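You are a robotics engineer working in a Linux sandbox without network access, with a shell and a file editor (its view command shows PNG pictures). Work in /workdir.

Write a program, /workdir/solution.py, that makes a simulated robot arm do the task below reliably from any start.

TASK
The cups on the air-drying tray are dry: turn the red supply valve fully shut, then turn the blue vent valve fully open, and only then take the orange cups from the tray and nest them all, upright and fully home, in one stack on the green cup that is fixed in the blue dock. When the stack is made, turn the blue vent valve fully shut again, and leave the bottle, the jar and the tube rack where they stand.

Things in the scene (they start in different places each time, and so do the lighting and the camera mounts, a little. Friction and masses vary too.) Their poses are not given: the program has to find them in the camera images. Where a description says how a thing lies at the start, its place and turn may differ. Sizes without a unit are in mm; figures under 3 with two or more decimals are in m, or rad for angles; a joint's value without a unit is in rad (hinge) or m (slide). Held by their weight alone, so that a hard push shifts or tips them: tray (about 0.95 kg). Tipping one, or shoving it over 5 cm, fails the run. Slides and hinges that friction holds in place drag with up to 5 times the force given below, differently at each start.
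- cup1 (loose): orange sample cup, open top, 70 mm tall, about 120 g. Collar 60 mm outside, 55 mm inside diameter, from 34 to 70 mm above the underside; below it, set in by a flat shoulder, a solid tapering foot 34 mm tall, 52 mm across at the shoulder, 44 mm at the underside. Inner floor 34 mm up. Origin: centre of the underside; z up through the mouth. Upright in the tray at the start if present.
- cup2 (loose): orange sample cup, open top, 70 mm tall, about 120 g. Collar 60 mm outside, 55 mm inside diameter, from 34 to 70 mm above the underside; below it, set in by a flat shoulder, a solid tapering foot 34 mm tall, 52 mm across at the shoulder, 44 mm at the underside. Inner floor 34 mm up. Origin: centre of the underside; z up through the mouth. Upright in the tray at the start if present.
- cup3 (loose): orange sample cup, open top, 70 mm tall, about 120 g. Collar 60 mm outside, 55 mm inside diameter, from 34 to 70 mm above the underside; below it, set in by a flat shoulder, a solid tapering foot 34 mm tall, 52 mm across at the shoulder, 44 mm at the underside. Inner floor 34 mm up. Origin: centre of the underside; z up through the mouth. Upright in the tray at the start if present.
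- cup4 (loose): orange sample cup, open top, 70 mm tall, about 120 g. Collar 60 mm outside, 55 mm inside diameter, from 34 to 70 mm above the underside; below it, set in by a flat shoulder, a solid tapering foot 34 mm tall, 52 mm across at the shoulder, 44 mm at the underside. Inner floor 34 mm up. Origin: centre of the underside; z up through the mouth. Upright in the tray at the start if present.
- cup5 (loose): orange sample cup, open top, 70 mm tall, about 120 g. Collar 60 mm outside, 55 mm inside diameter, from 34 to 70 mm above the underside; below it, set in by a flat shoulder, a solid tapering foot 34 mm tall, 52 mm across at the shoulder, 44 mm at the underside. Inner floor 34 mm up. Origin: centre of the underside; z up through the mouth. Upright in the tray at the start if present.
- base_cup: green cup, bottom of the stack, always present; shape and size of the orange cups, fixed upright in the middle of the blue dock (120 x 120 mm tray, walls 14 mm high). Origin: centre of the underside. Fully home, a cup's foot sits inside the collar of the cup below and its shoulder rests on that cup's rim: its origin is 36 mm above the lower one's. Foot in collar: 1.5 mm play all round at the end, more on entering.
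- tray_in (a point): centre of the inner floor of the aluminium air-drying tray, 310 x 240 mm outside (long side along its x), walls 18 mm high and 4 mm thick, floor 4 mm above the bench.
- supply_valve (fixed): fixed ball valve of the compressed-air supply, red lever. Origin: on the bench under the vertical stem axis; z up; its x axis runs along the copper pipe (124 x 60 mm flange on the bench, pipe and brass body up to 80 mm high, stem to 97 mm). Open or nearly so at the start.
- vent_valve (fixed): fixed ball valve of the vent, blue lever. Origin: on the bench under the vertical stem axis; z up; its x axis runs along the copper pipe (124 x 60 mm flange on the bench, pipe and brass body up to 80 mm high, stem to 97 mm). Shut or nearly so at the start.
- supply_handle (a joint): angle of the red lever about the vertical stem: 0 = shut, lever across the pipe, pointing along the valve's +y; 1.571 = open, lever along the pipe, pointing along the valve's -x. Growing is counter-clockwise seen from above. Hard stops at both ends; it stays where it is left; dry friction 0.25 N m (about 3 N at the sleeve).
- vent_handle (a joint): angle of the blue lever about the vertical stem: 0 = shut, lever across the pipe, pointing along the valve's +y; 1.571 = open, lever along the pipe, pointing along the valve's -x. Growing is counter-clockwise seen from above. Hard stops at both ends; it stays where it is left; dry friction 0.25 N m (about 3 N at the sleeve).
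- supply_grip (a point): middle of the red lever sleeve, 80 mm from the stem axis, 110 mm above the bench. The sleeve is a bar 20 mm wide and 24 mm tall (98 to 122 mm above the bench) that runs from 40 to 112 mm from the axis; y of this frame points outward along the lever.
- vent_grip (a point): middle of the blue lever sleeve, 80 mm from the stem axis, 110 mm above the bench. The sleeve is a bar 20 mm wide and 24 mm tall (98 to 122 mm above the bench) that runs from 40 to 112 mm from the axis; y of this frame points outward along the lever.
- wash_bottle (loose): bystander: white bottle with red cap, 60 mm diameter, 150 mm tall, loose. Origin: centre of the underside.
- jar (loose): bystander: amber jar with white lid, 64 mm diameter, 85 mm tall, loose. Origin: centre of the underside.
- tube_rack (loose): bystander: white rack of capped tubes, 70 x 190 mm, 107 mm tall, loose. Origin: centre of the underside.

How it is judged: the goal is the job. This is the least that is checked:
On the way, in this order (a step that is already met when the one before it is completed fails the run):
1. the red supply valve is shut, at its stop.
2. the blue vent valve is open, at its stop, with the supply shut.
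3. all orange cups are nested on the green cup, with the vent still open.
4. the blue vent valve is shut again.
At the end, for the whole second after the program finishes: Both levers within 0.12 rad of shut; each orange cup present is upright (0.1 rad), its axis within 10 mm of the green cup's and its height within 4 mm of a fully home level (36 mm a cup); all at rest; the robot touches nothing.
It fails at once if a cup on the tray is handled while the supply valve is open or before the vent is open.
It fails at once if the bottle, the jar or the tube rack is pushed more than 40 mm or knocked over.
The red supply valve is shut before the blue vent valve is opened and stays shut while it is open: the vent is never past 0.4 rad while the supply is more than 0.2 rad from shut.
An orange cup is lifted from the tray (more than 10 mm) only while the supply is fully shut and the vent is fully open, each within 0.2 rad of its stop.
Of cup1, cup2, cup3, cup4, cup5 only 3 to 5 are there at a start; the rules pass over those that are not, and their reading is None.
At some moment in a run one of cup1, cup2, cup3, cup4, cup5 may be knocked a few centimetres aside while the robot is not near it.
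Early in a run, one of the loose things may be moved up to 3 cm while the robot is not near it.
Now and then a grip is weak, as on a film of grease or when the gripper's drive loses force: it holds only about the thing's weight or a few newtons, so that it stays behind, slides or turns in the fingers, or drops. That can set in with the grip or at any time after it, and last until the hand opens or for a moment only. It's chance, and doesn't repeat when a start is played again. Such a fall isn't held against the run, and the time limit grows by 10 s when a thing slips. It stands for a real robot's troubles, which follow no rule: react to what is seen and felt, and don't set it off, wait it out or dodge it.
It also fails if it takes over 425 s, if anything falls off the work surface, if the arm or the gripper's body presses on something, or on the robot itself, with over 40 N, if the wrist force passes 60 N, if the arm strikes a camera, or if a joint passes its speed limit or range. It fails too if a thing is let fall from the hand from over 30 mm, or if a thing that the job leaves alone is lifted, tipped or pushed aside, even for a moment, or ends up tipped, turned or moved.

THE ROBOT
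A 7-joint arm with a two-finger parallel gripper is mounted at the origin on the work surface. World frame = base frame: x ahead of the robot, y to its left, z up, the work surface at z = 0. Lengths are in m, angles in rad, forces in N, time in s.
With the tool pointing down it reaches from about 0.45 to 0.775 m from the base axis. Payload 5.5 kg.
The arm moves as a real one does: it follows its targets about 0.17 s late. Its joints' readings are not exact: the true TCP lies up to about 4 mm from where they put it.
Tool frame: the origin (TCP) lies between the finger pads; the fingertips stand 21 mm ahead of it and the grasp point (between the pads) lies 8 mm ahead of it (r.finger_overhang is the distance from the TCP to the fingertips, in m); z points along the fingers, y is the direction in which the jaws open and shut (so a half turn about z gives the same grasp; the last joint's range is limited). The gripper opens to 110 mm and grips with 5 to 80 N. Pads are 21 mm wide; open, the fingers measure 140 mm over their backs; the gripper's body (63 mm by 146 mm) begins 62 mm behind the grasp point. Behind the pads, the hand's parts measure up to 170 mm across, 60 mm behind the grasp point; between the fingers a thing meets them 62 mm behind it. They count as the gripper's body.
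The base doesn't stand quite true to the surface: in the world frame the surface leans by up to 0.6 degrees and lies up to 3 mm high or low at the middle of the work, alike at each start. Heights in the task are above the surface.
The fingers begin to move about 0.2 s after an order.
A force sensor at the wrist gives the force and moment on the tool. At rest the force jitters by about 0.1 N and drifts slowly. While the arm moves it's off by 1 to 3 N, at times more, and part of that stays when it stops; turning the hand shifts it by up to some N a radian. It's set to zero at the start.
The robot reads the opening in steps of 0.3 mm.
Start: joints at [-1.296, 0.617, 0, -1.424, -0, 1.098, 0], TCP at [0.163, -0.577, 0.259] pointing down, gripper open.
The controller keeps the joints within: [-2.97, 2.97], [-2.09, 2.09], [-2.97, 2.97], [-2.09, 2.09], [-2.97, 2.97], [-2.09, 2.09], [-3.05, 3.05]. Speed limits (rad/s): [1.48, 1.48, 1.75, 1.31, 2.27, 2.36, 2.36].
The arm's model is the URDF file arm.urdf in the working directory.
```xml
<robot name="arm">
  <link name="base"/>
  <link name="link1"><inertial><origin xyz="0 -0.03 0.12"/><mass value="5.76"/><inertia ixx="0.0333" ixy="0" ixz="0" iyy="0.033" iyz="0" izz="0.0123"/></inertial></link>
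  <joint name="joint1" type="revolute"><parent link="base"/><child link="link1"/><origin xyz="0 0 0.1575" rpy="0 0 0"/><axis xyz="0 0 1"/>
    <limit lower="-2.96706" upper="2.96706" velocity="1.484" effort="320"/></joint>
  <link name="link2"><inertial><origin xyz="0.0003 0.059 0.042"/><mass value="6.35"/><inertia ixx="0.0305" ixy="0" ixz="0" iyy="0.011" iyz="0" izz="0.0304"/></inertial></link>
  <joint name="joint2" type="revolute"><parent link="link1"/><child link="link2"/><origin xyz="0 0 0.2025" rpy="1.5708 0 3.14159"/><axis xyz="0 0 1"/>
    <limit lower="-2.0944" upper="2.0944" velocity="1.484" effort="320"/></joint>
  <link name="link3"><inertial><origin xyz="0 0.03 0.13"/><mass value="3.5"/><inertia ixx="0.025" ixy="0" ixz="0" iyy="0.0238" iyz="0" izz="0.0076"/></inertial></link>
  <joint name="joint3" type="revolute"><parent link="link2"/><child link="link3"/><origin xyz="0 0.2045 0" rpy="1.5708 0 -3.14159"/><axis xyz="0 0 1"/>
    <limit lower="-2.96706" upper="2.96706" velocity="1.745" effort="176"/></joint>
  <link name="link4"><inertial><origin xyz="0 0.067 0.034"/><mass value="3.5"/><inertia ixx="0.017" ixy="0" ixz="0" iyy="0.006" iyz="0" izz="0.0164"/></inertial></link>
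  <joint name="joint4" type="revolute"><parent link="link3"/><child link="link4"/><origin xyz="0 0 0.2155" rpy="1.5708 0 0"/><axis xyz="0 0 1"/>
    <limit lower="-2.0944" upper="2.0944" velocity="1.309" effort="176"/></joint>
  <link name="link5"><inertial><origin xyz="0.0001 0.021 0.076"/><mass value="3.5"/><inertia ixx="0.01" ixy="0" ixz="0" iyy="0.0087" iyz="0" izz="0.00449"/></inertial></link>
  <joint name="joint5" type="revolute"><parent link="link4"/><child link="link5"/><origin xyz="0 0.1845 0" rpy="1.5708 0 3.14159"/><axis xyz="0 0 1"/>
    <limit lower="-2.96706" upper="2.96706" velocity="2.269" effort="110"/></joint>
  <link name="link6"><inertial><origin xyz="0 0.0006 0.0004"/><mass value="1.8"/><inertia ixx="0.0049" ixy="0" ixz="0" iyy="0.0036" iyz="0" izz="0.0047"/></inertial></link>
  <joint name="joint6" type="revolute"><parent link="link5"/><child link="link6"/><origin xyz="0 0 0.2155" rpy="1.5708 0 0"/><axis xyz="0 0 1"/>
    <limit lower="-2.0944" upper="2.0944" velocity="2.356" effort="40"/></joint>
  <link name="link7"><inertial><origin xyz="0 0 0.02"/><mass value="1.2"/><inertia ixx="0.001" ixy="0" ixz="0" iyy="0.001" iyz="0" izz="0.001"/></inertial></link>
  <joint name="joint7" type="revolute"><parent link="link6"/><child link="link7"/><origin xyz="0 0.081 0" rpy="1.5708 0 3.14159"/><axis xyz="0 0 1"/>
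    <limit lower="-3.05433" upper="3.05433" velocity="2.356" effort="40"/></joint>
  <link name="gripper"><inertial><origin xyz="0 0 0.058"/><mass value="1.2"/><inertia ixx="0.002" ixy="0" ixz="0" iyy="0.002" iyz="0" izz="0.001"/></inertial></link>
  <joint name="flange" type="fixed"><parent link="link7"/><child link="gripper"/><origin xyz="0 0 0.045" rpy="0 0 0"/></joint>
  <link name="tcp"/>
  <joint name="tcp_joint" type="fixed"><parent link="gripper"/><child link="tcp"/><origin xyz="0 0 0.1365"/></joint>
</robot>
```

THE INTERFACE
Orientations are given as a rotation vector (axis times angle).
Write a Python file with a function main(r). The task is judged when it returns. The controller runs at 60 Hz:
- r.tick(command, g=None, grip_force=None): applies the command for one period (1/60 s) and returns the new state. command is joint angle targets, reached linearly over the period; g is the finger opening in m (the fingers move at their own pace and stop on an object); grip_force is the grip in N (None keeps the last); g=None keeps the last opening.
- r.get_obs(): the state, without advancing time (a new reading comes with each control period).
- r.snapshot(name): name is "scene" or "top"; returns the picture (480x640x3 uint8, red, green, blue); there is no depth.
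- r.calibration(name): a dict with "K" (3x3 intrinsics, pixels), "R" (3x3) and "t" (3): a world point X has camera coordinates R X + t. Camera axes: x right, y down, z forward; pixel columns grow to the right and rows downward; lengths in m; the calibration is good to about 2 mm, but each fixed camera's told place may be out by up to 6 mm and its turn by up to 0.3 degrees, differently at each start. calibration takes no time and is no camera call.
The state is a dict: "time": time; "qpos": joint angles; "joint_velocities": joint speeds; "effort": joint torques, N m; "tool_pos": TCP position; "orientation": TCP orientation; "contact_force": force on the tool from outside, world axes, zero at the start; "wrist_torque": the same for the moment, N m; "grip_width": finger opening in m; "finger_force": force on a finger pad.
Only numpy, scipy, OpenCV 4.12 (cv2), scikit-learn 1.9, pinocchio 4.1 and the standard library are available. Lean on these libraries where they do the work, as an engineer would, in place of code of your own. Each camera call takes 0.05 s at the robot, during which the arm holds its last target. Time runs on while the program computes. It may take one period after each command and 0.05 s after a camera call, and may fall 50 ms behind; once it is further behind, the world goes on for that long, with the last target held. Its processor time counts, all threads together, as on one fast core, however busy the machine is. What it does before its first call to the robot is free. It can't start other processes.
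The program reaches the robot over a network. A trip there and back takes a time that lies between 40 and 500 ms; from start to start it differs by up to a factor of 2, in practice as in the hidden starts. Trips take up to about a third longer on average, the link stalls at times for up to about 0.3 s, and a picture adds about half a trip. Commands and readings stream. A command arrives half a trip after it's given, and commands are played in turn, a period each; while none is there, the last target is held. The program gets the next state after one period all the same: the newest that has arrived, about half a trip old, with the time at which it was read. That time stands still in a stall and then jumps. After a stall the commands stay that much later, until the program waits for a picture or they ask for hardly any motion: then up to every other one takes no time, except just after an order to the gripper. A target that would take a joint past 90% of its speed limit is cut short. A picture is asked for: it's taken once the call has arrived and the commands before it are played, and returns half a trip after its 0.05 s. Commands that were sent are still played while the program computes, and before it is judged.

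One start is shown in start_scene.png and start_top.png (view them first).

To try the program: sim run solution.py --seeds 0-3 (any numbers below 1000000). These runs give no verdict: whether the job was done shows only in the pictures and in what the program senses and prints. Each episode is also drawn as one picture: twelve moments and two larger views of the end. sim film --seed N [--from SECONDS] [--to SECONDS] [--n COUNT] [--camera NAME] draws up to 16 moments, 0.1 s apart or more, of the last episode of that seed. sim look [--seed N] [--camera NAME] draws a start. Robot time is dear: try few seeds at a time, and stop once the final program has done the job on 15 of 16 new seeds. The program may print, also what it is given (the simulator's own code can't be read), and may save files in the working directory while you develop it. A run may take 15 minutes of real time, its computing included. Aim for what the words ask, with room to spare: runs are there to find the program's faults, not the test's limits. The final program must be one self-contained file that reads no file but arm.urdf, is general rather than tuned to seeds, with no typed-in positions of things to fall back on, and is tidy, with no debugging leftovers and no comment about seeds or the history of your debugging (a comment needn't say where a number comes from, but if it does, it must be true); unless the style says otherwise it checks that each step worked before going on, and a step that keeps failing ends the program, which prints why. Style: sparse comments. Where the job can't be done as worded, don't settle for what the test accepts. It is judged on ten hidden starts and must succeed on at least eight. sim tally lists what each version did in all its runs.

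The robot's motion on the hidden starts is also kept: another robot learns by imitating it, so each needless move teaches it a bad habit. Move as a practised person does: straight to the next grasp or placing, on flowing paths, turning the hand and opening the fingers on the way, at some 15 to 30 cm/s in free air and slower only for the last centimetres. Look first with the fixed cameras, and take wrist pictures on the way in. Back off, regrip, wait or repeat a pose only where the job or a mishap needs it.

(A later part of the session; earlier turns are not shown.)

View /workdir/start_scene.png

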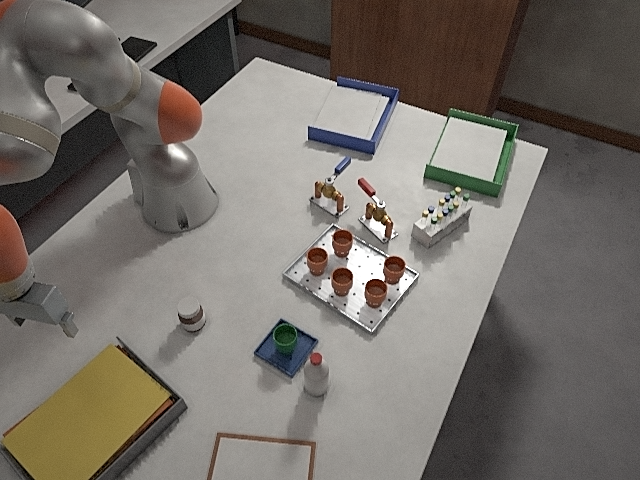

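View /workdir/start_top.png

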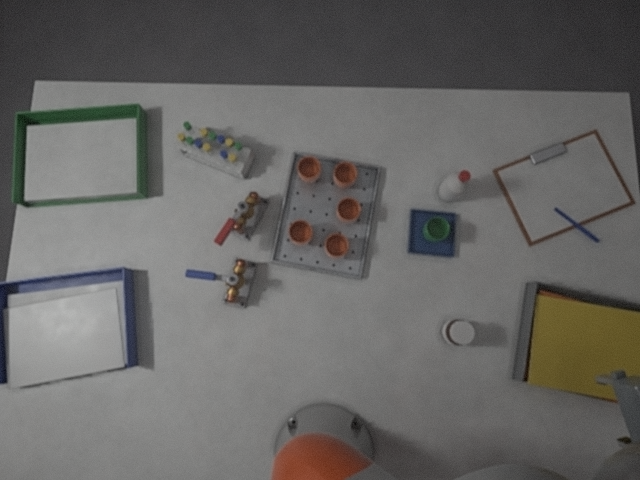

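```bash
cd /workdir; cat > solution.py <<'E'
"""Shut the supply, open the vent, nest the orange cups on the green one, shut the vent."""
from collections import deque, namedtuple
from dataclasses import dataclass
from itertools import product

import cv2
import numpy as np
import pinocchio as pin
from scipy.ndimage import uniform_filter1d
from scipy.optimize import least_squares
from scipy.spatial import ConvexHull
from scipy.spatial.transform import Rotation
from scipy.special import expit

DT = 1 / 60
UP = np.array([0.0, 0.0, 1.0])
FAST, NEAR, ENTER, CREEP = .27, .13, .045, .018
PAD, TIP, WRIST = .008, .013, .2705     # grasp point to the TCP, the fingertips and the wrist
SHOULDER, REACH = .36 * UP, (.417, .80)
FLOOR, PITCH, CUP_HEIGHT, CUP_WIDTH = .004, .036, .070, .060
CUP_GRASP, CUP_FORCE, CUP_OPENING = .058, 10, .084
LEVER_GRASP, LEVER_WIDTH, LEVER_OPENING = .120, .020, .050
LEVER_DRAG = 1.25                       # greatest friction torque of a valve
CLUTTER = .085                          # every transfer clears this height, the jar's
SHUT, OPEN = np.pi / 2, np.pi           # lever directions from the valve's x axis
TRIES = 4


class Failure(Exception):
    pass


# Geometry. A pose is x, y, z of the grasp point, yaw, and tilt about the jaw axis.

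def bench(p):
    """Height of the slightly leaning work surface."""
    return .002 + .006 * (p[0] - .55) + .007 * p[1]


def standing(p, height=FLOOR):
    return np.array([p[0], p[1], bench(p) + height])


def heading(a):
    return np.array([np.cos(a), np.sin(a), 0.0])


def bearing(p):
    return np.arctan2(p[1], p[0])


def wrap(a, period=2 * np.pi):
    return (a + period / 2) % period - period / 2


def apart(a, b):
    return np.linalg.norm(np.asarray(a)[..., :2] - np.asarray(b)[..., :2], axis=-1)


def rotz(a):
    return pin.exp3(a * UP)


def hand_frame(pose):
    return rotz(pose[3]) @ np.diag([1., -1., -1.]) @ pin.exp3(np.array([0, pose[4], 0]))


def raised(pose, dz):
    return pose + [0, 0, dz, 0, 0]


def ring(radius, z, n=24):
    a = np.linspace(0, 2 * np.pi, n, endpoint=False)
    return np.c_[radius * np.cos(a), radius * np.sin(a), np.full(n, z)]


def box(xs, ys, zs):
    return np.array(list(product(xs, ys, zs)), float)


def lathe(*profile, n=24):
    return np.vstack([ring(radius, z, n) for radius, z in profile])


def placed(parts, origin, R=np.eye(3)):
    return [P @ R.T + origin for P in parts]


CUP = [lathe((.030, .034), (.030, .070)), lathe((.022, 0), (.026, .034))]
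SLEEVE = [box((.040, .112), (-.010, .010), (.098, .122))]
HUB = [lathe((.015, .090), (.015, .115)), box((0, .040), (-.009, .009), (.105, .113))]
PIPE = [lathe((.0105, .006), (.0105, .061), n=12) + [x, 0, 0] for x in (-.0465, .0465)] + [
    lathe(*profile, n=12)[:, [2, 0, 1]] + .056 * UP for profile in (
        [(.0105, -.0465), (.0155, -.036), (.0155, .036), (.0105, .0465)],
        [(.016, -.016), (.023, 0), (.016, .016)])]
BALL = lathe((.65, -.8), (1.05, 0), (.65, .8), n=10)


def hand_parts(pose, opening, pad=0.0):
    fingers = [box(np.linspace(-.012 - pad, .012 + pad, 3),
                   side * (opening / 2 + np.array([-pad, .015 + pad])),
                   (TIP + pad, -.015, -.06)) for side in (-1, 1)]
    body = box(np.linspace(-.032 - pad, .032 + pad, 3), np.linspace(-.085, .085, 9), (pad - .06, -.14))
    wrist = lathe((.055, -.15), (.095, -WRIST), n=12)
    return placed(fingers + [body, wrist], pose[:3], hand_frame(pose))


def clearance(pose, opening, obstacles):
    """Least gap between the hand and upright cylinders given as x, y, radius, top."""
    P = np.vstack(hand_parts(pose, opening))[:, None]
    return np.maximum(apart(P, obstacles) - obstacles[:, 2], P[..., 2] - obstacles[:, 3]).min()


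def wrist_offset(pose):
    return pose[:3] - WRIST * hand_frame(pose)[:, 2] - SHOULDER


def reachable(pose):
    return REACH[0] <= np.linalg.norm(wrist_offset(pose)) <= REACH[1]


def into_reach(pose):
    w = wrist_offset(pose)
    span = np.clip(np.linalg.norm(w), *REACH)
    return pose + np.r_[w[:2] * (np.sqrt(span ** 2 - w[2] ** 2) / np.hypot(*w[:2]) - 1), 0, 0, 0]


# Vision

Mark = namedtuple('Mark', 'camera pixel z')
Fit = namedtuple('Fit', 'x error seen')


def lift(P, pixel, z):
    A = P[:2] - np.outer(pixel, P[2])
    return np.r_[np.linalg.solve(A[:, :2], -A[:, 2] * z - A[:, 3]), z]


class Rig:
    """Both cameras, adjusted so that they agree with each other and with the arm's readings."""
    # Turn and shift of each camera, then a planar affine map for the arm's own error.
    SPREAD = np.r_[np.tile([.003] * 3 + [.0035] * 3, 2), [.004] * 4, [.0015] * 2]

    def __init__(self, r):
        self.told = {name: r.calibration(name) for name in ('top', 'scene')}
        self.links = []
        self.x = np.zeros(len(self.SPREAD))
        self.P = self.projections(self.x)

    def projections(self, x):
        d = x * self.SPREAD
        warp = np.eye(4)
        warp[:2, :2] += d[12:16].reshape(2, 2)
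        warp[:2, 3] = d[16:] - d[12:16].reshape(2, 2) @ [np.mean(REACH), 0]
        return {name: np.array(c['K']) @ pin.exp3(e[:3]) @ np.c_[c['R'], c['t'] + e[3:]] @ warp
                for (name, c), e in zip(self.told.items(), d[:12].reshape(2, 6))}

    def locate(self, *marks):
        return np.mean([lift(self.P[m.camera], m.pixel, m.z) for m in marks], axis=0)

    def link(self, marks, misfit, sigma):
        """Add a constraint: misfit(places of the marks) is zero, give or take sigma."""
        self.links.append((marks, misfit, sigma))

    def link_pair(self, marks, sigma):
        self.link(marks, lambda a, b: (a - b)[:2], sigma)

    def adjust(self):
        def residual(x):
            P = self.projections(x)
            return np.hstack([x] + [misfit(*(lift(P[m.camera], m.pixel, m.z) for m in marks)) / sigma
                                    for marks, misfit, sigma in self.links])
        self.x = least_squares(residual, self.x, loss='huber', f_scale=2.5, max_nfev=3).x
        self.P = self.projections(self.x)


class View:
    def __init__(self, rig, name, image):
        self.rig, self.name = rig, name
        im = image.astype(np.float32)
        r, g, b = cv2.split(im / np.median(im[150:400:4, 200:450:4], axis=(0, 1)))
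        light = np.sqrt((r + g + b) / 3 + .15)
        chroma = dict(orange=np.minimum(r - b, 2 * (r - g)), red=r - g - 2 * np.maximum(g - b, 0),
                      green=np.minimum(g - (r + b) / 2, 2 * (g - r)),
                      blue=np.minimum(b - (r + g) / 2, 2 * (b - g)),
                      metal=np.minimum(r - b, 3 * (g - b)))
        self.maps = {colour: m / light for colour, m in chroma.items()}
        self.masks = {}
        self.seen = np.ones(image.shape[:2], np.uint8)

    def project(self, points):
        P = self.rig.P[self.name]
        p = points @ P[:, :3].T + P[:, 3]
        return p[..., :2] / p[..., 2:]

    def mark(self, point):
        return Mark(self.name, self.project(point), point[2])

    def hide(self, parts):
        for P in parts:
            cv2.fillConvexPoly(self.seen, cv2.convexHull(np.rint(self.project(P)).astype(np.int32)), 0)

    def mask(self, colour):
        if colour not in self.masks:
            m = self.maps[colour]
            level = np.maximum(cv2.dilate(cv2.GaussianBlur(m, (0, 0), 2), np.ones((13, 13))), .15)
            self.masks[colour] = np.clip((m / level - .2) / .5, 0, 1)
        return self.masks[colour]

    def sample(self, image, points):
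        uv = np.rint(self.project(points)).astype(int)
        return image[uv[..., 1].clip(0, image.shape[0] - 1), uv[..., 0].clip(0, image.shape[1] - 1)]

    def visible(self, points):
        return self.sample(self.seen, points).mean(-1)

    def cover(self, colour, points):
        """Share of the visible points that show the colour."""
        seen = self.sample(self.seen, points)
        return (self.sample(self.mask(colour), points) * seen).mean(-1) / np.maximum(seen.mean(-1), .3)

    def distance(self, parts, pixels):
        """Signed distance of pixels from the outline of a union of convex parts."""
        out = np.full(len(pixels), np.inf)
        for P in parts:
            uv = self.project(P)
            hull = uv[cv2.convexHull(uv.astype(np.float32), returnPoints=False)[:, 0]]
            normal = (np.roll(hull, -1, 0) - hull)[:, ::-1] * [1, -1]
            normal /= np.linalg.norm(normal, axis=1, keepdims=True) + 1e-9
            out = np.minimum(out, (normal @ pixels.T - (hull * normal).sum(1)[:, None]).max(0))
        return out

    def band(self, colour, parts, others, margin):
        """Usable pixels around an outline, how strongly each shows the colour, and their share."""
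        uv = self.project(np.vstack(parts))
        size = np.array(self.seen.shape[::-1])
        lo = np.clip(uv.min(0) - margin, 0, size - 1).astype(int)
        hi = np.clip(uv.max(0) + margin + 1, 1, size).astype(int)
        u, v = np.mgrid[lo[0]:hi[0], lo[1]:hi[1]].reshape(2, -1)
        pixels, m = np.c_[u, v], self.maps[colour][v, u]
        d = self.distance(parts, pixels)
        free = (self.seen[v, u] > 0) & (self.distance(others, pixels) > 1)
        level = max(np.percentile(np.r_[0, m[free & (d < -.5)]], 60), .1)
        near = np.abs(d) < margin
        keep = free & near
        return pixels[keep], np.clip((m[keep] / level - .15) / .6, 0, 1), keep.sum() / max(near.sum(), 1)


def fit_outline(views, shape, start, scale, others=(), margins=(5, 3)):
    """Fit the outlines that shape(x) gives for each colour; a last unknown shrinks or swells them."""
    p = np.zeros(len(start) + 1)

    def model(p):
        return shape(start + scale * p[:-1])

    def residual(p):
        parts = model(p)
        return np.hstack([expit(2 * (p[-1] - .3 - view.distance(parts[colour], pixels))) - shown
                          for view, colour, pixels, shown, _ in bands] + [.2 * p[:-1], 2 * p[-1]])

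    for margin in margins:
        bands = [(view, colour, *view.band(colour, parts, others, margin))
                 for view in views for colour, parts in model(p).items()]
        solution = least_squares(residual, p, method='lm', x_scale=1., ftol=3e-3, max_nfev=6)
        p = solution.x
    return Fit(start + scale * p[:-1], np.abs(solution.fun).mean(), np.mean([b[-1] for b in bands]))


def fit_cup(view, origin, others=(), colour='orange'):
    fit = fit_outline([view], lambda x: {colour: placed(CUP, [*x, origin[2]])}, origin[:2], .003, others)
    return fit._replace(x=np.r_[fit.x, origin[2]])


def tumbled_cup(x):
    """Origin and rotation of a cup given by its middle and a horizontal rotation vector."""
    R = pin.exp3(np.r_[x[3:], 0])
    return x[:3] - CUP_HEIGHT / 2 * R[:, 2], R


def fit_tumbled_cup(views, middle, others):
    starts = [np.r_[middle, 0, 0]] + [np.r_[middle, 1.3 * heading(a)[:2]] for a in np.arange(6) * np.pi / 3]
    scale = np.array([.004, .004, .004, .2, .2])
    return min((fit_outline(views, lambda x: {'orange': placed(CUP, *tumbled_cup(x))}, start, scale,
                            others, (7, 5, 4)) for start in starts), key=lambda fit: fit.error)


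def cup_parts(origins):
    return [P for origin in origins for P in placed(CUP, origin)]


def work_area():
    g = np.mgrid[.15:.9:.004, -.65:.65:.004].reshape(2, -1)
    g = g[:, (np.hypot(*g) > .3) & (np.hypot(*g) < .88)]
    return np.c_[g.T, bench(g)]


def peaks(points, score, least, spacing):
    found, score = [], score.astype(float)
    while len(score) and score.max() > least:
        found.append(score.argmax())
        score[apart(points, points[found[-1]]) < spacing] = -np.inf
    return found


AREA = work_area()
CUP_INSIDE = np.vstack([ring(.025, .066, 12), ring(.012, .05, 6), ring(.018, .012, 8)])
PIPE_INSIDE = np.vstack([box(np.linspace(-.048, .048, 9), [0], [.056]),
                         box((-.0465, .0465), [0], (.015, .03, .045))])
PIPE_OUTSIDE = np.vstack([box(np.linspace(-.05, .05, 5), (-.04, .04), [.056]), box((-.075, .075), [0], [.056])])


def find_cups(top, colour, least=.65):
    g = AREA[top.sample(top.mask(colour), AREA + .05 * UP) > .5] + FLOOR * UP
    score = top.cover(colour, g[:, None] + CUP_INSIDE) - top.cover(colour, g[:, None] + ring(.044, .045))
    return g[peaks(g, score, least, .052)]


def find_pipes(views, cups):
    g = AREA[views[0].sample(views[0].mask('metal'), AREA + .056 * UP) > .05]
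    g = g[apart(g[:, None], cups).min(1) > .07]
    g = g[np.all([v.cover('metal', g[:, None] + PIPE_INSIDE[3:6]) > .3 for v in views], axis=0)]
    yaws = np.arange(24) * np.pi / 24
    score = np.array([np.mean([v.cover('metal', g[:, None] + PIPE_INSIDE @ rotz(a).T)
                               - v.cover('metal', g[:, None] + PIPE_OUTSIDE @ rotz(a).T)
                               for v in views], axis=0) for a in yaws])
    return [(g[i], yaws[score[:, i].argmax()]) for i in peaks(g, score.max(0), .4, .08)[:2]]


def find_lever(views, colour, stem, around, spread):
    angles = around + np.arange(-spread, spread, .02)
    turned = Rotation.from_rotvec(-angles[:, None] * UP).as_matrix()
    on, off = (stem + box(np.linspace(.046, .106, 7), (-y, y), [.112]) @ turned for y in (.005, .022))
    score = np.mean([v.cover(colour, on) - .5 * v.cover(colour, off) for v in views], axis=0)
    return score.max(), angles[score.argmax()]


def find_bottle(views, g):
    """The place in g with a red cap above it, if there is one."""
    g = g[views[0].sample(views[0].mask('red'), g + .144 * UP) > .5]
    score = np.mean([v.cover('red', g[:, None] + ring(.009, .144, 8))
                     - v.cover('red', g[:, None] + ring(.027, .144, 12)) for v in views], axis=0)
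    return next(iter(g[peaks(g, score, .6, np.inf)]), None)


# Motion

class Arm:
    FREE = [0, 1, 3, 4, 5, 6]   # joint 3 stays at zero

    def __init__(self, r):
        self.r = r
        self.model = pin.buildModelFromUrdf('arm.urdf')
        self.data = self.model.createData()
        self.tcp = self.model.getFrameId('tcp')
        self.obs = r.get_obs()
        self.q = np.array(self.obs['qpos'])
        self.pose = np.r_[self.point, self.q[0] + np.pi - self.q[6], 0]
        self.trail = deque([self.pose], maxlen=12)
        self.trip = .3

    @property
    def point(self):
        return self.obs['tool_pos'] + PAD * pin.exp3(np.array(self.obs['orientation']))[:, 2]

    @property
    def force(self):
        return np.array(self.obs['contact_force'])

    @property
    def width(self):
        return self.obs['grip_width']

    def solve(self, pose, q):
        R, q = hand_frame(pose), q.copy()
        for _ in range(30):
            J = pin.computeFrameJacobian(self.model, self.data, q, self.tcp, pin.LOCAL_WORLD_ALIGNED)
            at = pin.updateFramePlacement(self.model, self.data, self.tcp)
            error = np.r_[pose[:3] - PAD * R[:, 2] - at.translation, pin.log3(R @ at.rotation.T)]
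            if np.abs(error).max() < 1e-5:
                break
            J = J[:, self.FREE]
            step = J.T @ np.linalg.solve(J @ J.T + 1e-5 * np.eye(6), error)
            q[self.FREE] += step / max(1, 3 * np.abs(step).max())
        return q

    def joint_path(self, poses):
        path = [self.q]
        for pose in poses:
            path.append(self.solve(pose, path[-1]))
        return np.array(path[1:])

    def within_limits(self, path):
        return bool((np.abs(path) < self.model.upperPositionLimit - .01).all())

    def half_turned(self, poses):
        """The same grasps, turned by the half turns that suit the last joint and need least turning."""
        poses = np.array(poses)
        options = [poses * [1, 1, 1, 1, (-1) ** k] + [0, 0, 0, k * np.pi, 0] for k in range(-4, 5)]
        options = [o for o in options if np.abs(bearing(o.T) + np.pi - o[:, 3]).max() < 2.8]
        return min(options, key=lambda o: abs(o[0, 3] - self.pose[3]))

    def links(self):
        pin.forwardKinematics(self.model, self.data, self.q)
        joints = [self.data.oMi[i].translation for i in (1, 2, 4, 6)]
        return [np.vstack([a + .11 * BALL, b + .11 * BALL]) for a, b in zip(joints, joints[1:])]

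    def tick(self, opening=None, force=None):
        self.obs = self.r.tick(self.q, opening, force)
        self.trail.append(self.pose)

    def hold(self, seconds, until=lambda: False):
        for _ in range(round(seconds / DT)):
            if until():
                return True
            self.tick()
        return until()

    def settle(self, until=lambda: False):
        """Wait until the readings have caught up with the commands, or show what is waited for."""
        due = self.obs['time'] + self.trip + .15
        self.hold(2.5, lambda: until() or (self.obs['time'] > due
                                           and np.abs(self.obs['joint_velocities']).max() < .008))
        return until()

    def grip(self, opening, force=None, seconds=0.0):
        self.tick(opening, force)
        self.hold(seconds)

    def follow(self, legs, stop=lambda: False, opening=None):
        """Flow through (pose, speed) legs, setting the fingers halfway; True if stop() cut it short."""
        poses, speeds = [self.pose], []
        for goal, speed in legs:
            move = goal - poses[-1]
            n = int(max(np.linalg.norm(move[:3]) / .02, np.abs(move[3:]).max() / .1)) + 1
            poses += [into_reach(p) for p in np.linspace(poses[-1], goal, n + 1)[1:]]
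            speeds += [speed] * n
        poses = np.array(poses)
        joints = self.joint_path(poses)
        if not self.within_limits(joints):
            raise Failure('a move would take a joint out of its range')
        spans = np.maximum(np.linalg.norm(np.diff(poses[:, :3], axis=0), axis=1) / speeds,
                           (np.abs(np.diff(joints, axis=0)) / (.68 * self.model.velocityLimit)).max(1))
        times = np.r_[0, np.cumsum(spans + 1e-6)]
        ticks = np.arange(-10 * DT, times[-1] + 11 * DT, DT)
        path = np.array([np.interp(ticks, times, column) for column in poses.T]).T
        for size in (13, 9):
            path = uniform_filter1d(path, size, axis=0, mode='nearest')
        at, rate = 0.0, 1.0
        while at < len(path) - 1 and rate > 0:
            if rate < 1 or stop():
                rate -= 1 / 8
            at = min(at + rate, len(path) - 1)
            i = int(at)
            self.pose = into_reach(path[i] + (at - i) * (path[min(i + 1, len(path) - 1)] - path[i]))
            self.q = self.solve(self.pose, self.q)
            self.tick(opening if i == len(path) // 2 else None)
        return rate < 1

    def arch(self, goal, obstacles, hang=TIP, floor=CLUTTER):
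        """Legs that rise, swing about the base over whatever is in the way, and end above the goal."""
        s = np.linspace(0, 1, 25)
        a, b = (np.r_[np.hypot(*p[:2]), bearing(p), p[2:]] for p in (self.pose, goal))
        path = a + s[:, None] * (b - a)
        path[:, :2] = path[:, :1] * np.c_[np.cos(path[:, 1]), np.sin(path[:, 1])]
        gap = apart(path[:, None], obstacles) - obstacles[:, 2]
        tops = np.select([gap < .065, gap < .11], [obstacles[:, 3] + hang, obstacles[:, 3] - .06])
        z = np.maximum(tops.max(1), floor + hang) + .025
        z[[0, -1]] = np.maximum(z[[0, -1]], [self.pose[2], goal[2]])
        crest = np.sort(ConvexHull(np.r_[np.c_[s, z], [[0, -1], [1, -1]]]).vertices)[:-2]
        path[:, 2] = np.interp(s, s[crest], z[crest])
        return [(path[0], .7 * FAST)] + [(p, FAST) for p in path[1:]]


# The job

@dataclass(eq=False)
class Valve:
    name: str
    marks: list
    yaw: float
    angle: float


class Job:
    def __init__(self, r):
        self.r, self.rig, self.arm = r, Rig(r), Arm(r)
        self.valves, self.bottle = [], None
        self.green, self.level, self.total = [], 0, 0
        self.cups, self.tumbled, self.spots = [], [], []
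        self.aimed = False

    def run(self):
        self.first_look()
        supply, vent = self.valves
        self.turn(supply, SHUT)
        self.turn(vent, OPEN)
        for _ in range(TRIES):
            self.stack_cups()
            if self.turn(vent, SHUT, provided=lambda: self.stack_is_sound(self.look('scene'))):
                return self.arm.follow([(raised(self.arm.pose, .06), NEAR)])
            self.survey()
        raise Failure('the stack does not stay complete')

    # Seeing

    def look(self, name):
        arm, before = self.arm, self.arm.obs['time']
        view = View(self.rig, name, self.r.snapshot(name))
        arm.obs = self.r.get_obs()
        arm.trip = .7 * arm.trip + .3 * np.clip((arm.obs['time'] - before) / 1.7, .05, .6)
        view.hide(arm.links() + hand_parts(arm.pose, arm.width, .003)
                  + hand_parts(arm.trail[0], arm.width, .003))
        return view

    def first_look(self):
        views = [self.look('top'), self.look('scene')]
        green, cups = find_cups(views[0], 'green'), find_cups(views[0], 'orange')
        if len(green) < 1 or not 3 <= len(cups) <= 5:
            raise Failure(f'{len(green)} green and {len(cups)} orange cups are in sight')
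        self.green = self.sight_cup(views, green[0], [], 'green')
        self.cups = [self.sight_cup(views, p, cup_parts(np.delete(cups, i, 0))) for i, p in enumerate(cups)]
        self.total = len(cups)
        for marks in [self.green] + self.cups:
            self.rig.link_pair(marks, .0012)
        self.rig.adjust()
        cups = self.spots = self.cup_places()
        pipes = find_pipes(views, np.array(cups))
        if len(pipes) < 2:
            raise Failure('the two valves are not in sight')
        self.valves = self.sight_valves(views, pipes)
        taken = np.array(cups + [stem for stem, _ in pipes])
        self.bottle = find_bottle(views, AREA[apart(AREA[:, None], taken).min(1) > .06])
        if self.bottle is None:
            raise Failure('the bottle is not in sight')

    def sight_cup(self, views, origin, others, colour='orange'):
        marks = []
        for view in views:
            for _ in range(3):
                start, origin = origin, fit_cup(view, origin, others, colour).x
                if apart(start, origin) < .006:
                    break
            marks.append(view.mark(origin))
        return marks

    def sight_valves(self, views, pipes):
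        def levers(order):
            return [max((*find_lever(views, colour, stem, yaw + flip + start, .35), yaw + flip)
                        for flip in (0, -np.pi))
                    for (stem, yaw), (colour, start) in zip(order, (('red', OPEN), ('blue', SHUT)))]

        pipes = max((pipes, pipes[::-1]), key=lambda order: sum(found[0] for found in levers(order)))
        valves = []
        for i, (name, colour) in enumerate((('supply', 'red'), ('vent', 'blue'))):
            (stem, _), (score, angle, yaw) = pipes[i], levers(pipes)[i]
            if score < .4:
                raise Failure(f'the {name} lever is not in sight')

            def shape(x):
                foot = standing(x, 0)
                return {'metal': placed(PIPE, foot, rotz(x[2])), colour: placed(SLEEVE, foot, rotz(x[3]))}

            others = placed(HUB, stem, rotz(angle)) + placed(PIPE, pipes[1 - i][0], rotz(pipes[1 - i][1]))
            fits = [fit_outline([view], shape, np.r_[stem[:2], yaw, angle], np.array([.003, .003, .05, .05]),
                                others).x for view in views]
            marks = [view.mark(standing(x, .08)) for view, x in zip(views, fits)]
            valves.append(Valve(name, marks, .3 * fits[0][2] + .7 * fits[1][2], np.mean(fits, axis=0)[3]))
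        return valves

    def cup_places(self):
        return [self.rig.locate(*marks) for marks in self.cups]

    def seat(self, level):
        return self.rig.locate(*self.green) + level * PITCH * UP

    def stack_parts(self):
        return cup_parts(self.seat(k) for k in range(1, self.level + 1))

    def obstacles(self, but=None):
        rows = [[*self.seat(0)[:2], .033, self.seat(self.level)[2] + CUP_HEIGHT],
                [*self.bottle[:2], .04, self.bottle[2] + .15]]
        rows += [[*p[:2], .031, p[2] + CUP_HEIGHT] for marks, p in zip(self.cups, self.cup_places())
                 if marks is not but]
        rows += [[*x[:2], .042, x[2] + .042] for x in self.tumbled if x is not but]
        for valve in self.valves:
            stem = self.rig.locate(*valve.marks)
            rows += [[*(stem + reach * heading(valve.angle))[:2], .014, bench(stem) + .124]
                     for reach in np.linspace(0, .1, 7) if valve is not but]
        return np.array(rows)

    def stack_is_sound(self, view):
        """Whether the top cup is seen at the height where it is fully home."""
        if not self.level:
            return True
        top = self.seat(self.level)
        lower = cup_parts(self.seat(k) for k in range(1, self.level))
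        fit = fit_outline([view], lambda x: {'orange': lower + placed(CUP, top + x)}, np.zeros(3),
                          np.array([.0003, .0003, .005]), cup_parts(self.cup_places()))
        return fit.seen < .25 or (abs(fit.x[2]) < .012 and fit.error < .2)

    def track_cups(self, view, target):
        """Update the standing cups from one picture; False if the target is not found."""
        places, found = self.cup_places(), True
        for i, marks in enumerate(self.cups):
            others = cup_parts(places[:i] + places[i + 1:]) + self.stack_parts()
            if marks is not target and view.visible(places[i] + CUP_INSIDE) < .7:
                continue
            if view.cover('orange', places[i] + CUP_INSIDE) < .85:
                g = AREA[apart(AREA, places[i]) < .08] + FLOOR * UP
                g = g[apart(g[:, None], np.array(places[:i] + places[i + 1:] + [self.seat(0)])).min(1) > .055]
                places[i] = g[view.cover('orange', g[:, None] + CUP_INSIDE).argmax()]
            fit = fit_cup(view, places[i], others)
            if fit.error < .18 and fit.seen > .25:
                places[i] = fit.x
                marks[:] = [view.mark(fit.x)]
            elif marks is target:
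                found = False
        bottle = find_bottle([view], AREA[apart(AREA, self.bottle) < .045])
        if bottle is not None:
            self.bottle = bottle
        return found

    def survey(self):
        """After a mishap: clear the view of both cameras and find every cup again."""
        aside = np.r_[.55 * heading(bearing(self.seat(0)) - .45)[:2], .28, self.arm.pose[3], 0]
        self.arm.follow(self.arm.arch(self.arm.half_turned([aside])[0], self.obstacles(), floor=.12))
        self.arm.hold(.2)
        views = [self.look('top'), self.look('scene')]
        known = self.cup_places()
        self.cups, self.tumbled, self.level = [], [], 0
        while self.level < self.total and all(
                v.cover('orange', self.seat(self.level + 1) + ring(.021, .066)) > .85 for v in views):
            self.level += 1
        if self.level:
            self.level -= 1
            middle = self.seat(self.level + 1) + CUP_HEIGHT / 2 * UP
            x = fit_tumbled_cup(views, middle, self.stack_parts()).x
            if np.linalg.norm(x[:3] - middle) < .010 and np.linalg.norm(x[3:]) < .25:
                self.level += 1
            else:
                self.tumbled.append(x)
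        for view in views:
            view.hide(self.stack_parts() + [P for x in self.tumbled for P in placed(CUP, *tumbled_cup(x))])
        places = find_cups(views[0], 'orange', .45)[:self.total - self.level - len(self.tumbled)]
        for i, p in enumerate(places):
            others = cup_parts(np.delete(places, i, 0))
            if not any(apart(p, q) < .006 for q in known):
                x = fit_tumbled_cup(views, p + CUP_HEIGHT / 2 * UP, others).x
                if np.linalg.norm(x[3:]) > .15 or x[2] > bench(x) + .052:
                    self.tumbled.append(x)
                    continue
            self.cups.append(self.sight_cup(views, p, others))
        if self.level + len(self.cups) + len(self.tumbled) < self.total:
            raise Failure('a cup is out of sight')

    # Valves

    def plan_turn(self, valve, end):
        """Grip radius and hand poses along the lever's arc: within reach and clear of the other valve."""
        stem, obstacles = self.rig.locate(*valve.marks), self.obstacles(but=valve)
        angles = np.linspace(valve.angle, end + .1 * np.sign(end - valve.angle), 10)
        tilts = sorted(product(np.linspace(-.4, .4, 17), repeat=2),
                       key=lambda t: abs(t[0]) + abs(t[1]) + 3 * abs(t[0] - t[1]))

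        def arc(radius, tilt):
            return np.array([[*standing(stem + radius * heading(a), LEVER_GRASP), a, t]
                             for a, t in zip(angles, np.linspace(*tilt, len(angles)))])

        def cost(radius):
            poses = arc(radius, (0, 0))
            gaps = [clearance(p, LEVER_WIDTH, obstacles) for p in poses]
            gaps += [clearance(p, LEVER_OPENING, obstacles) + .004 for p in poses[[0, -1]]]
            return max(.014 - min(gaps), 0) + .1 * abs(radius - .085)

        radius = min((.085, .095, .075, .065, .057), key=cost)
        for tilt in tilts:
            poses = arc(radius, tilt)
            if all(map(reachable, poses)):
                poses = self.arm.half_turned(poses)
                spin, order = poses[0, 3] - angles[0], np.argsort(angles)
                return radius, lambda a: np.r_[standing(stem + radius * heading(a), LEVER_GRASP), a + spin,
                                               np.interp(a, angles[order], poses[order, 4])]
        raise Failure(f'the {valve.name} lever is out of reach')

    def turn(self, valve, position, provided=lambda: True):
        """Turn a lever until its stop prises the jaws apart, which also limits the force on it."""
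        arm, end = self.arm, valve.yaw + position
        sense = np.sign(end - valve.angle)
        radius, pose_at = self.plan_turn(valve, end)
        stem = self.rig.locate(*valve.marks)
        grip = (LEVER_DRAG / radius + 11) / 2
        start = pose_at(valve.angle)
        arm.follow(arm.arch(start, self.obstacles()) + [(start, NEAR)], opening=LEVER_OPENING)
        unloaded, blocked = arm.force, 0

        def hand_angle():
            return end + wrap(bearing(arm.point - stem) - end)

        def tangent():
            return sense * heading(hand_angle() + np.pi / 2)

        def prised():
            return arm.width > LEVER_WIDTH + .016

        def at_stop():
            return (unloaded - arm.force) @ tangent() > 1.6 * grip and arm.width > LEVER_WIDTH + .0015

        def sweep(a, b, speed):
            return [(pose_at(x), speed) for x in np.linspace(a, b, int(abs(b - a) / .08) + 2)[1:]]

        for attempt in range(TRIES):
            arm.grip(0, grip)
            if not attempt and not provided():
                arm.grip(LEVER_OPENING, seconds=.2)
                return False
            arm.hold(2, lambda: arm.width < LEVER_WIDTH + .006)
            slow = end - sense * np.clip(sense * (end - valve.angle), 0, .12)
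            past = end + sense * .005 / radius
            if not arm.follow(sweep(valve.angle, slow, NEAR) + sweep(slow, past, ENTER), prised):
                if not arm.settle(at_stop) and not prised():
                    arm.follow(sweep(past, past + sense * .2, CREEP), lambda: at_stop() or prised())
            stopped = arm.settle(at_stop)
            if arm.width < LEVER_WIDTH - .006:
                raise Failure(f'the fingers missed the {valve.name} lever')
            lever = arm.point - tangent() * (arm.width - LEVER_WIDTH) / 2
            valve.angle = end + wrap(bearing(lever - stem) - end)
            across = tangent()
            arm.grip(LEVER_OPENING, seconds=.15)
            if stopped and abs(valve.angle - end) < .16:
                print(f'{valve.name} valve at its stop, {valve.angle - end:+.2f} rad from where it was expected')
                valve.angle = end
                self.rig.link(valve.marks, lambda a, b: ((a + b) / 2 - lever) @ across, .003)
                return True
            blocked += stopped
            if blocked > 1:
                break
            print(f'{valve.name} lever is short of its stop; gripping again')
            arm.follow([(pose_at(valve.angle), ENTER)])
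        raise Failure(f'the {valve.name} lever {"is blocked" if blocked else "keeps slipping"} '
                      f'{abs(valve.angle - end):.2f} rad from its stop')

    # Cups

    def stack_cups(self):
        mishaps = 0
        while self.level < self.total:
            if mishaps >= 2 * TRIES:
                raise Failure('too many attempts at the cups have failed')
            if self.tumbled:
                self.stand_up(self.tumbled[0])
                self.survey()
                mishaps += 1
                continue
            nearest = np.argmin([apart(p, self.seat(0)) for p in self.cup_places()])
            trouble = self.move_cup(self.cups[nearest])
            if trouble:
                print(f'cup {self.level + 1}: {trouble}')
                mishaps += 1
            else:
                print(f'cup {self.level} of {self.total} is nested')

    def plan_grasp(self, marks, keep=None):
        """A grasp with room for the hand at the cup and on the stack, if possible facing the camera."""
        point = self.rig.locate(*marks) + CUP_GRASP * UP
        home = self.seat(self.level + 1) + CUP_GRASP * UP
        obstacles = self.obstacles(but=marks)
        facing = bearing(self.rig.P['scene'][2]) if keep is None else keep[3]
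        options = []
        for tilts in ([0], (-.12, .12, -.25, .25, -.4, .4)):
            for turn, tilt in product(np.arange(-9, 9) * np.pi / 18, tilts):
                pick, put = np.r_[point, facing + turn, tilt], np.r_[home, facing + turn, tilt]
                if reachable(pick) and reachable(put):
                    gap = min(clearance(pick, CUP_OPENING, obstacles), clearance(put, CUP_OPENING, obstacles[1:]))
                    wanted = .012 if keep is None else .007
                    options.append((max(wanted - gap, 0) + .005 * abs(turn) + .02 * abs(tilt), gap, pick, put))
            if options:
                _, gap, pick, put = min(options, key=lambda option: option[0])
                return self.arm.half_turned([pick, put])[0], CUP_OPENING - np.clip(.012 - 2 * gap, 0, .012)
        raise Failure('a cup is out of reach')

    def lost(self):
        return self.arm.width < CUP_WIDTH - .012

    def move_cup(self, marks):
        """Take one standing cup to the stack. Returns what went wrong, if anything did."""
        arm = self.arm
        self.rig.adjust()
        pick, opening = self.plan_grasp(marks)
        arm.follow(arm.arch(pick, self.obstacles()), opening=opening)
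        view = self.look('scene')
        unloaded = arm.force
        if not (self.track_cups(view, marks) and self.stack_is_sound(view)):
            self.survey()
            return 'the cups are not where they were expected'
        pick, opening = self.plan_grasp(marks, keep=pick)
        arm.grip(opening)
        above = np.r_[pick[:2], arm.pose[2] - min(.01, apart(pick, arm.pose)), pick[3:]]
        if arm.follow([(above, NEAR), (pick, NEAR)], lambda: (arm.force - unloaded)[2] > 10):
            self.survey()
            return 'the fingers met something on the way down'
        arm.grip(0, CUP_FORCE, .4)
        view = self.look('scene')
        if not arm.hold(1, lambda: arm.width < CUP_WIDTH + .004) or self.lost():
            arm.grip(CUP_OPENING, seconds=.2)
            self.survey()
            return 'the fingers did not close on the cup'

        self.cups.remove(marks)
        hand, (forward, jaw, _) = arm.point, rotz(pick[3]).T
        fit = fit_cup(view, self.rig.locate(*marks), cup_parts(self.cup_places()) + self.stack_parts())
        if fit.error < .18 and fit.seen > .25:
            marks[:] = [view.mark(fit.x)]
            self.rig.link(list(marks), lambda p: (p - hand) @ jaw, .001)
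            self.rig.adjust()

        def in_hand(p):
            return (p - hand) @ forward * forward + (p - hand)[2] * UP

        return self.carry(marks, pick, in_hand, unloaded)

    def carry(self, marks, pick, in_hand, unloaded):
        arm, spot = self.arm, self.rig.locate(*marks)
        offset = in_hand(spot)

        def home():
            return np.r_[self.seat(self.level + 1) - offset, pick[3:]]

        legs = arm.arch(home(), self.obstacles(), -offset[2] + .005)
        if not self.aimed:
            # Orange on orange shows no outline, so a started stack is aimed at from beside it.
            beside = [i for i, (p, _) in enumerate(legs) if apart(p, home()) > .085]
            last = beside[-1] + 1 if self.level and beside else len(legs)
            if not arm.follow(legs[:last], self.lost):
                arm.hold(.35)
                offset = self.aim(marks, in_hand)
            legs = [(np.r_[home()[:2], legs[-1][0][2] - .005, pick[3:]], NEAR)]
        touch = None if self.lost() else self.lower(legs, home(), unloaded, .024)
        if self.lost():
            arm.grip(CUP_OPENING)
            self.cups.append(marks)
            if self.lost_at is None or apart(self.lost_at, pick) > .012:
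                self.survey()
            return 'slipped out of the fingers'
        if touch > .024:
            self.aimed = False
            self.set_down(pick, unloaded, .025)
            self.survey()
            return 'met the rim of the stack'
        arm.grip(CUP_OPENING, seconds=.15)
        self.level += 1

    def aim(self, marks, in_hand):
        """See where the carried cup hangs, near the stack, and return its offset from the hand."""
        view = self.look('scene')
        hand, offset = self.arm.point, in_hand(self.rig.locate(*marks))
        fit = fit_cup(view, hand + offset, cup_parts(self.cup_places()) + self.stack_parts())
        if self.lost() or fit.error > .18 or fit.seen < .2 or apart(fit.x, hand + offset) > .005:
            return offset
        self.rig.link([marks[-1], view.mark(fit.x)], lambda a, b: (b - hand - in_hand(a))[:2], .0008)
        self.rig.adjust()
        self.aimed = True
        return in_hand(self.rig.locate(*marks))

    def lower(self, legs, goal, unloaded, early, slack=.004):
        """Follow the legs, then lower the cup until it bears; returns how far above the goal it touched."""
        arm, touches = self.arm, []
        self.lost_at = None

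        def bears():
            if self.lost() and self.lost_at is None:
                self.lost_at = arm.point
            pressed = (arm.force - unloaded)[2] > 5 and apart(arm.point, goal) < .01
            if pressed:
                touches.append(arm.point[2] - goal[2])
            return self.lost() or (pressed and touches[-1] < .002) or (len(touches) > 3 and touches[0] > early)

        legs = legs + [(raised(goal, .042), NEAR), (raised(goal, .004), ENTER), (raised(goal, -.0015), CREEP)]
        if not arm.follow(legs, bears) and not arm.settle(bears):
            arm.follow([(raised(goal, -.0015 - slack), CREEP)], bears)
            arm.settle(bears)
        return touches[0] if touches else 0.0

    def set_down(self, pose, unloaded, slack, floor=CLUTTER):
        arm = self.arm
        self.lower(arm.arch(pose, self.obstacles(), CUP_HEIGHT, floor), pose, unloaded, -slack, slack)
        arm.grip(CUP_OPENING, seconds=.2)

    def stand_up(self, x):
        """Grip a fallen or leaning cup across its collar and stand it on a free place of the tray."""
        arm, obstacles = self.arm, self.obstacles(but=x)
        origin, R = tumbled_cup(x)
        lean, point = np.linalg.norm(x[3:]), origin + .054 * R[:, 2]
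        print(f'a cup leans by {lean:.2f} rad; standing it up')
        spots = [p for p in self.spots if (apart(p, obstacles) - obstacles[:, 2]).min() > .045]
        options = []
        for share in np.linspace(0, 1, 9):
            pick = np.r_[point, bearing(R[:, 2]), -share * lean]
            gap = clearance(pick, CUP_OPENING, obstacles)
            if not reachable(pick) or share * lean > .9:
                continue
            pick = arm.half_turned([pick])[0]
            tilt = pick[4] + lean * np.sign(heading(pick[3]) @ R[:, 2])
            for spot, turn in product(spots, np.arange(-6, 7) * np.pi / 6):
                put = np.r_[spot + .054 * UP, pick[3] + turn, tilt]
                if reachable(put):
                    room = min(gap, .012) + min(clearance(put, CUP_OPENING, obstacles), .012)
                    options.append((pick[4] ** 2 + tilt ** 2 + .2 * abs(turn) + apart(pick, put) - 200 * room,
                                    pick, put))
        floor = obstacles[:, 3].max()
        for _, pick, put in sorted(options, key=lambda option: option[0]):
            stations = [arm.pose, raised(pick, floor), pick, raised(pick, floor), raised(put, floor), put]
            joints = arm.joint_path(into_reach(p) for a, b in zip(stations, stations[1:])
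                                    for p in np.linspace(a, b, 8))
            if arm.within_limits(1.04 * joints * [1, 1, 1, .96, 1, 1, 1]) and joints[:, 5].min() > .15:
                break
        else:
            raise Failure('a fallen cup cannot be reached')
        arm.follow(arm.arch(pick, self.obstacles(), floor=floor) + [(raised(pick, .05), NEAR)], opening=CUP_OPENING)
        unloaded = arm.force

        def bumped():
            return (arm.force - unloaded)[2] > 8

        if not (arm.follow([(pick, CREEP * 1.5)], bumped) or arm.settle(bumped)):
            arm.grip(0, 2 * CUP_FORCE, .3)
            if not arm.settle(self.lost):
                self.tumbled.pop(0)
                return self.set_down(put, unloaded, .008, floor)
        arm.grip(CUP_OPENING, seconds=.2)


def main(r):
    try:
        Job(r).run()
        print('done')
    except Failure as failure:
        print(f'stopped: {failure}')
E
cat > tail.py <<'E'

_main=main
_fo=fit_outline
def fit_outline(views,shape,start,*a,**k):
    f=_fo(views,shape,start,*a,**k)
    if DBG[0] and len(start)<4: print('   fit',len(start),(1e3*(f.x-start)).round(1),'err %.3f seen %.2f'%(f.error,f.seen))
    return f
DBG=[0]
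_lower=Job.lower
def lower(s,legs,goal,unl,*a):
    n=len(s.r.log); t=_lower(s,legs,goal,unl,*a)
    F=np.array([l[3]['contact_force'] for l in s.r.log[n:]])[-70:]-unl; Fh=F@rotz(goal[3])
    print('  lower t=%.1f touch %.1f  F end'%(s.arm.obs['time'],t*1e3),Fh[-1].round(1),'max',np.abs(Fh).max(0).round(1),'w %.1f yaw %.2f'%(s.arm.width*1e3,goal[3]), 'trip %.2f'%s.arm.trip)
    return t
Job.lower=lower
_adj=Rig.adjust
def adjust(s):
    P0=s.P['scene']; _adj(s)
    def sh(p):
        q=P0@np.r_[p,1]; return ((lift(s.P['scene'],q[:2]/q[2],p[2])-p)[:2]*1e3).round(1)
    if np.abs(sh([.58,0,0])).max()+np.abs(sh([.52,-.32,0])).max()>.5: print('   adjust tray',sh([.58,0,0]),'dock',sh([.52,-.32,0]))
Rig.adjust=adjust
_fl=Job.first_look
def fl(s): _fl(s); DBG[0]=VERBOSE
Job.first_look=fl
VERBOSE=1
def main(r):
    r=Rec(r)
    try:
        _main(r)
        r.snapshot('scene')
    finally: r.save()
E
cat > fake.py <<'E'
import pickle,numpy as np,time,sys,cv2
from solution import *
np.set_printoptions(precision=3,suppress=True,linewidth=200)
class R:
    def __init__(s,n): s.d=pickle.load(open('data/s%02d.pkl'%n,'rb'))
    def calibration(s,n): return s.d['cal'][n]
    def snapshot(s,n): return s.d[n]
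    def get_obs(s): return dict(time=0,qpos=np.array([-1.296,.6173,0,-1.4244,0,1.0983,0]),tool_pos=np.array([.1628,-.5775,.2585]),orientation=np.array([1.8955,2.5037,0]),grip_width=.11)
if __name__=='__main__':
  for n in range(20):
    t=time.process_time(); j=Job(R(n)); j.first_look(); t=time.process_time()-t
    print(n,'%.2f'%t,j.total,j.bottle[:2],end=' | ')
    for v,p in zip(j.valves,(SHUT,OPEN)):
        t=time.process_time();r,f=j.plan_turn(v,v.yaw+p); print('%.3f'%(v.angle-v.yaw-SHUT),r,f(v.angle)[3:],f(v.yaw+p)[3:],'%.2f'%(time.process_time()-t),end=' | '); j.arm.pose=f(v.yaw+p); v.angle=v.yaw+p
    while j.cups:
        m=j.cups[np.argmin([apart(p,j.seat(0)) for p in j.cup_places()])]; p,o=j.plan_grasp(m); print('%.2f/%.0f/%.0f'%(p[3],o*1e3,clearance(p,o,j.obstacles(m))*1e3),end=' '); j.cups.remove(m); j.level+=1; j.arm.pose=p
    print()
E
OMP_NUM_THREADS=1 python3 fake.py
```

```text
0 2.09 3 [ 0.734 -0.318] | 1.494 0.085 [3.267 0.   ] [1.773 0.   ] 0.03 | 0.049 0.085 [1.637 0.   ] [3.159 0.   ] 0.02 | 2.04/84/67 
Traceback (most recent call last):
  File "/workdir/fake.py", line 16, in <module>
    m=j.cups[np.argmin([apart(p,j.seat(0)) for p in j.cup_places()])]; p,o=j.plan_grasp(m); print('%.2f/%.0f/%.0f'%(p[3],o*1e3,clearance(p,o,j.obstacles(m))*1e3),end=' '); j.cups.remove(m); j.level+=1; j.arm.pose=p
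                                                                                                                                                                            ~~~~~~~~~~~~~^^^
ValueError: The truth value of an array with more than one element is ambiguous. Use a.any() or a.all()
```

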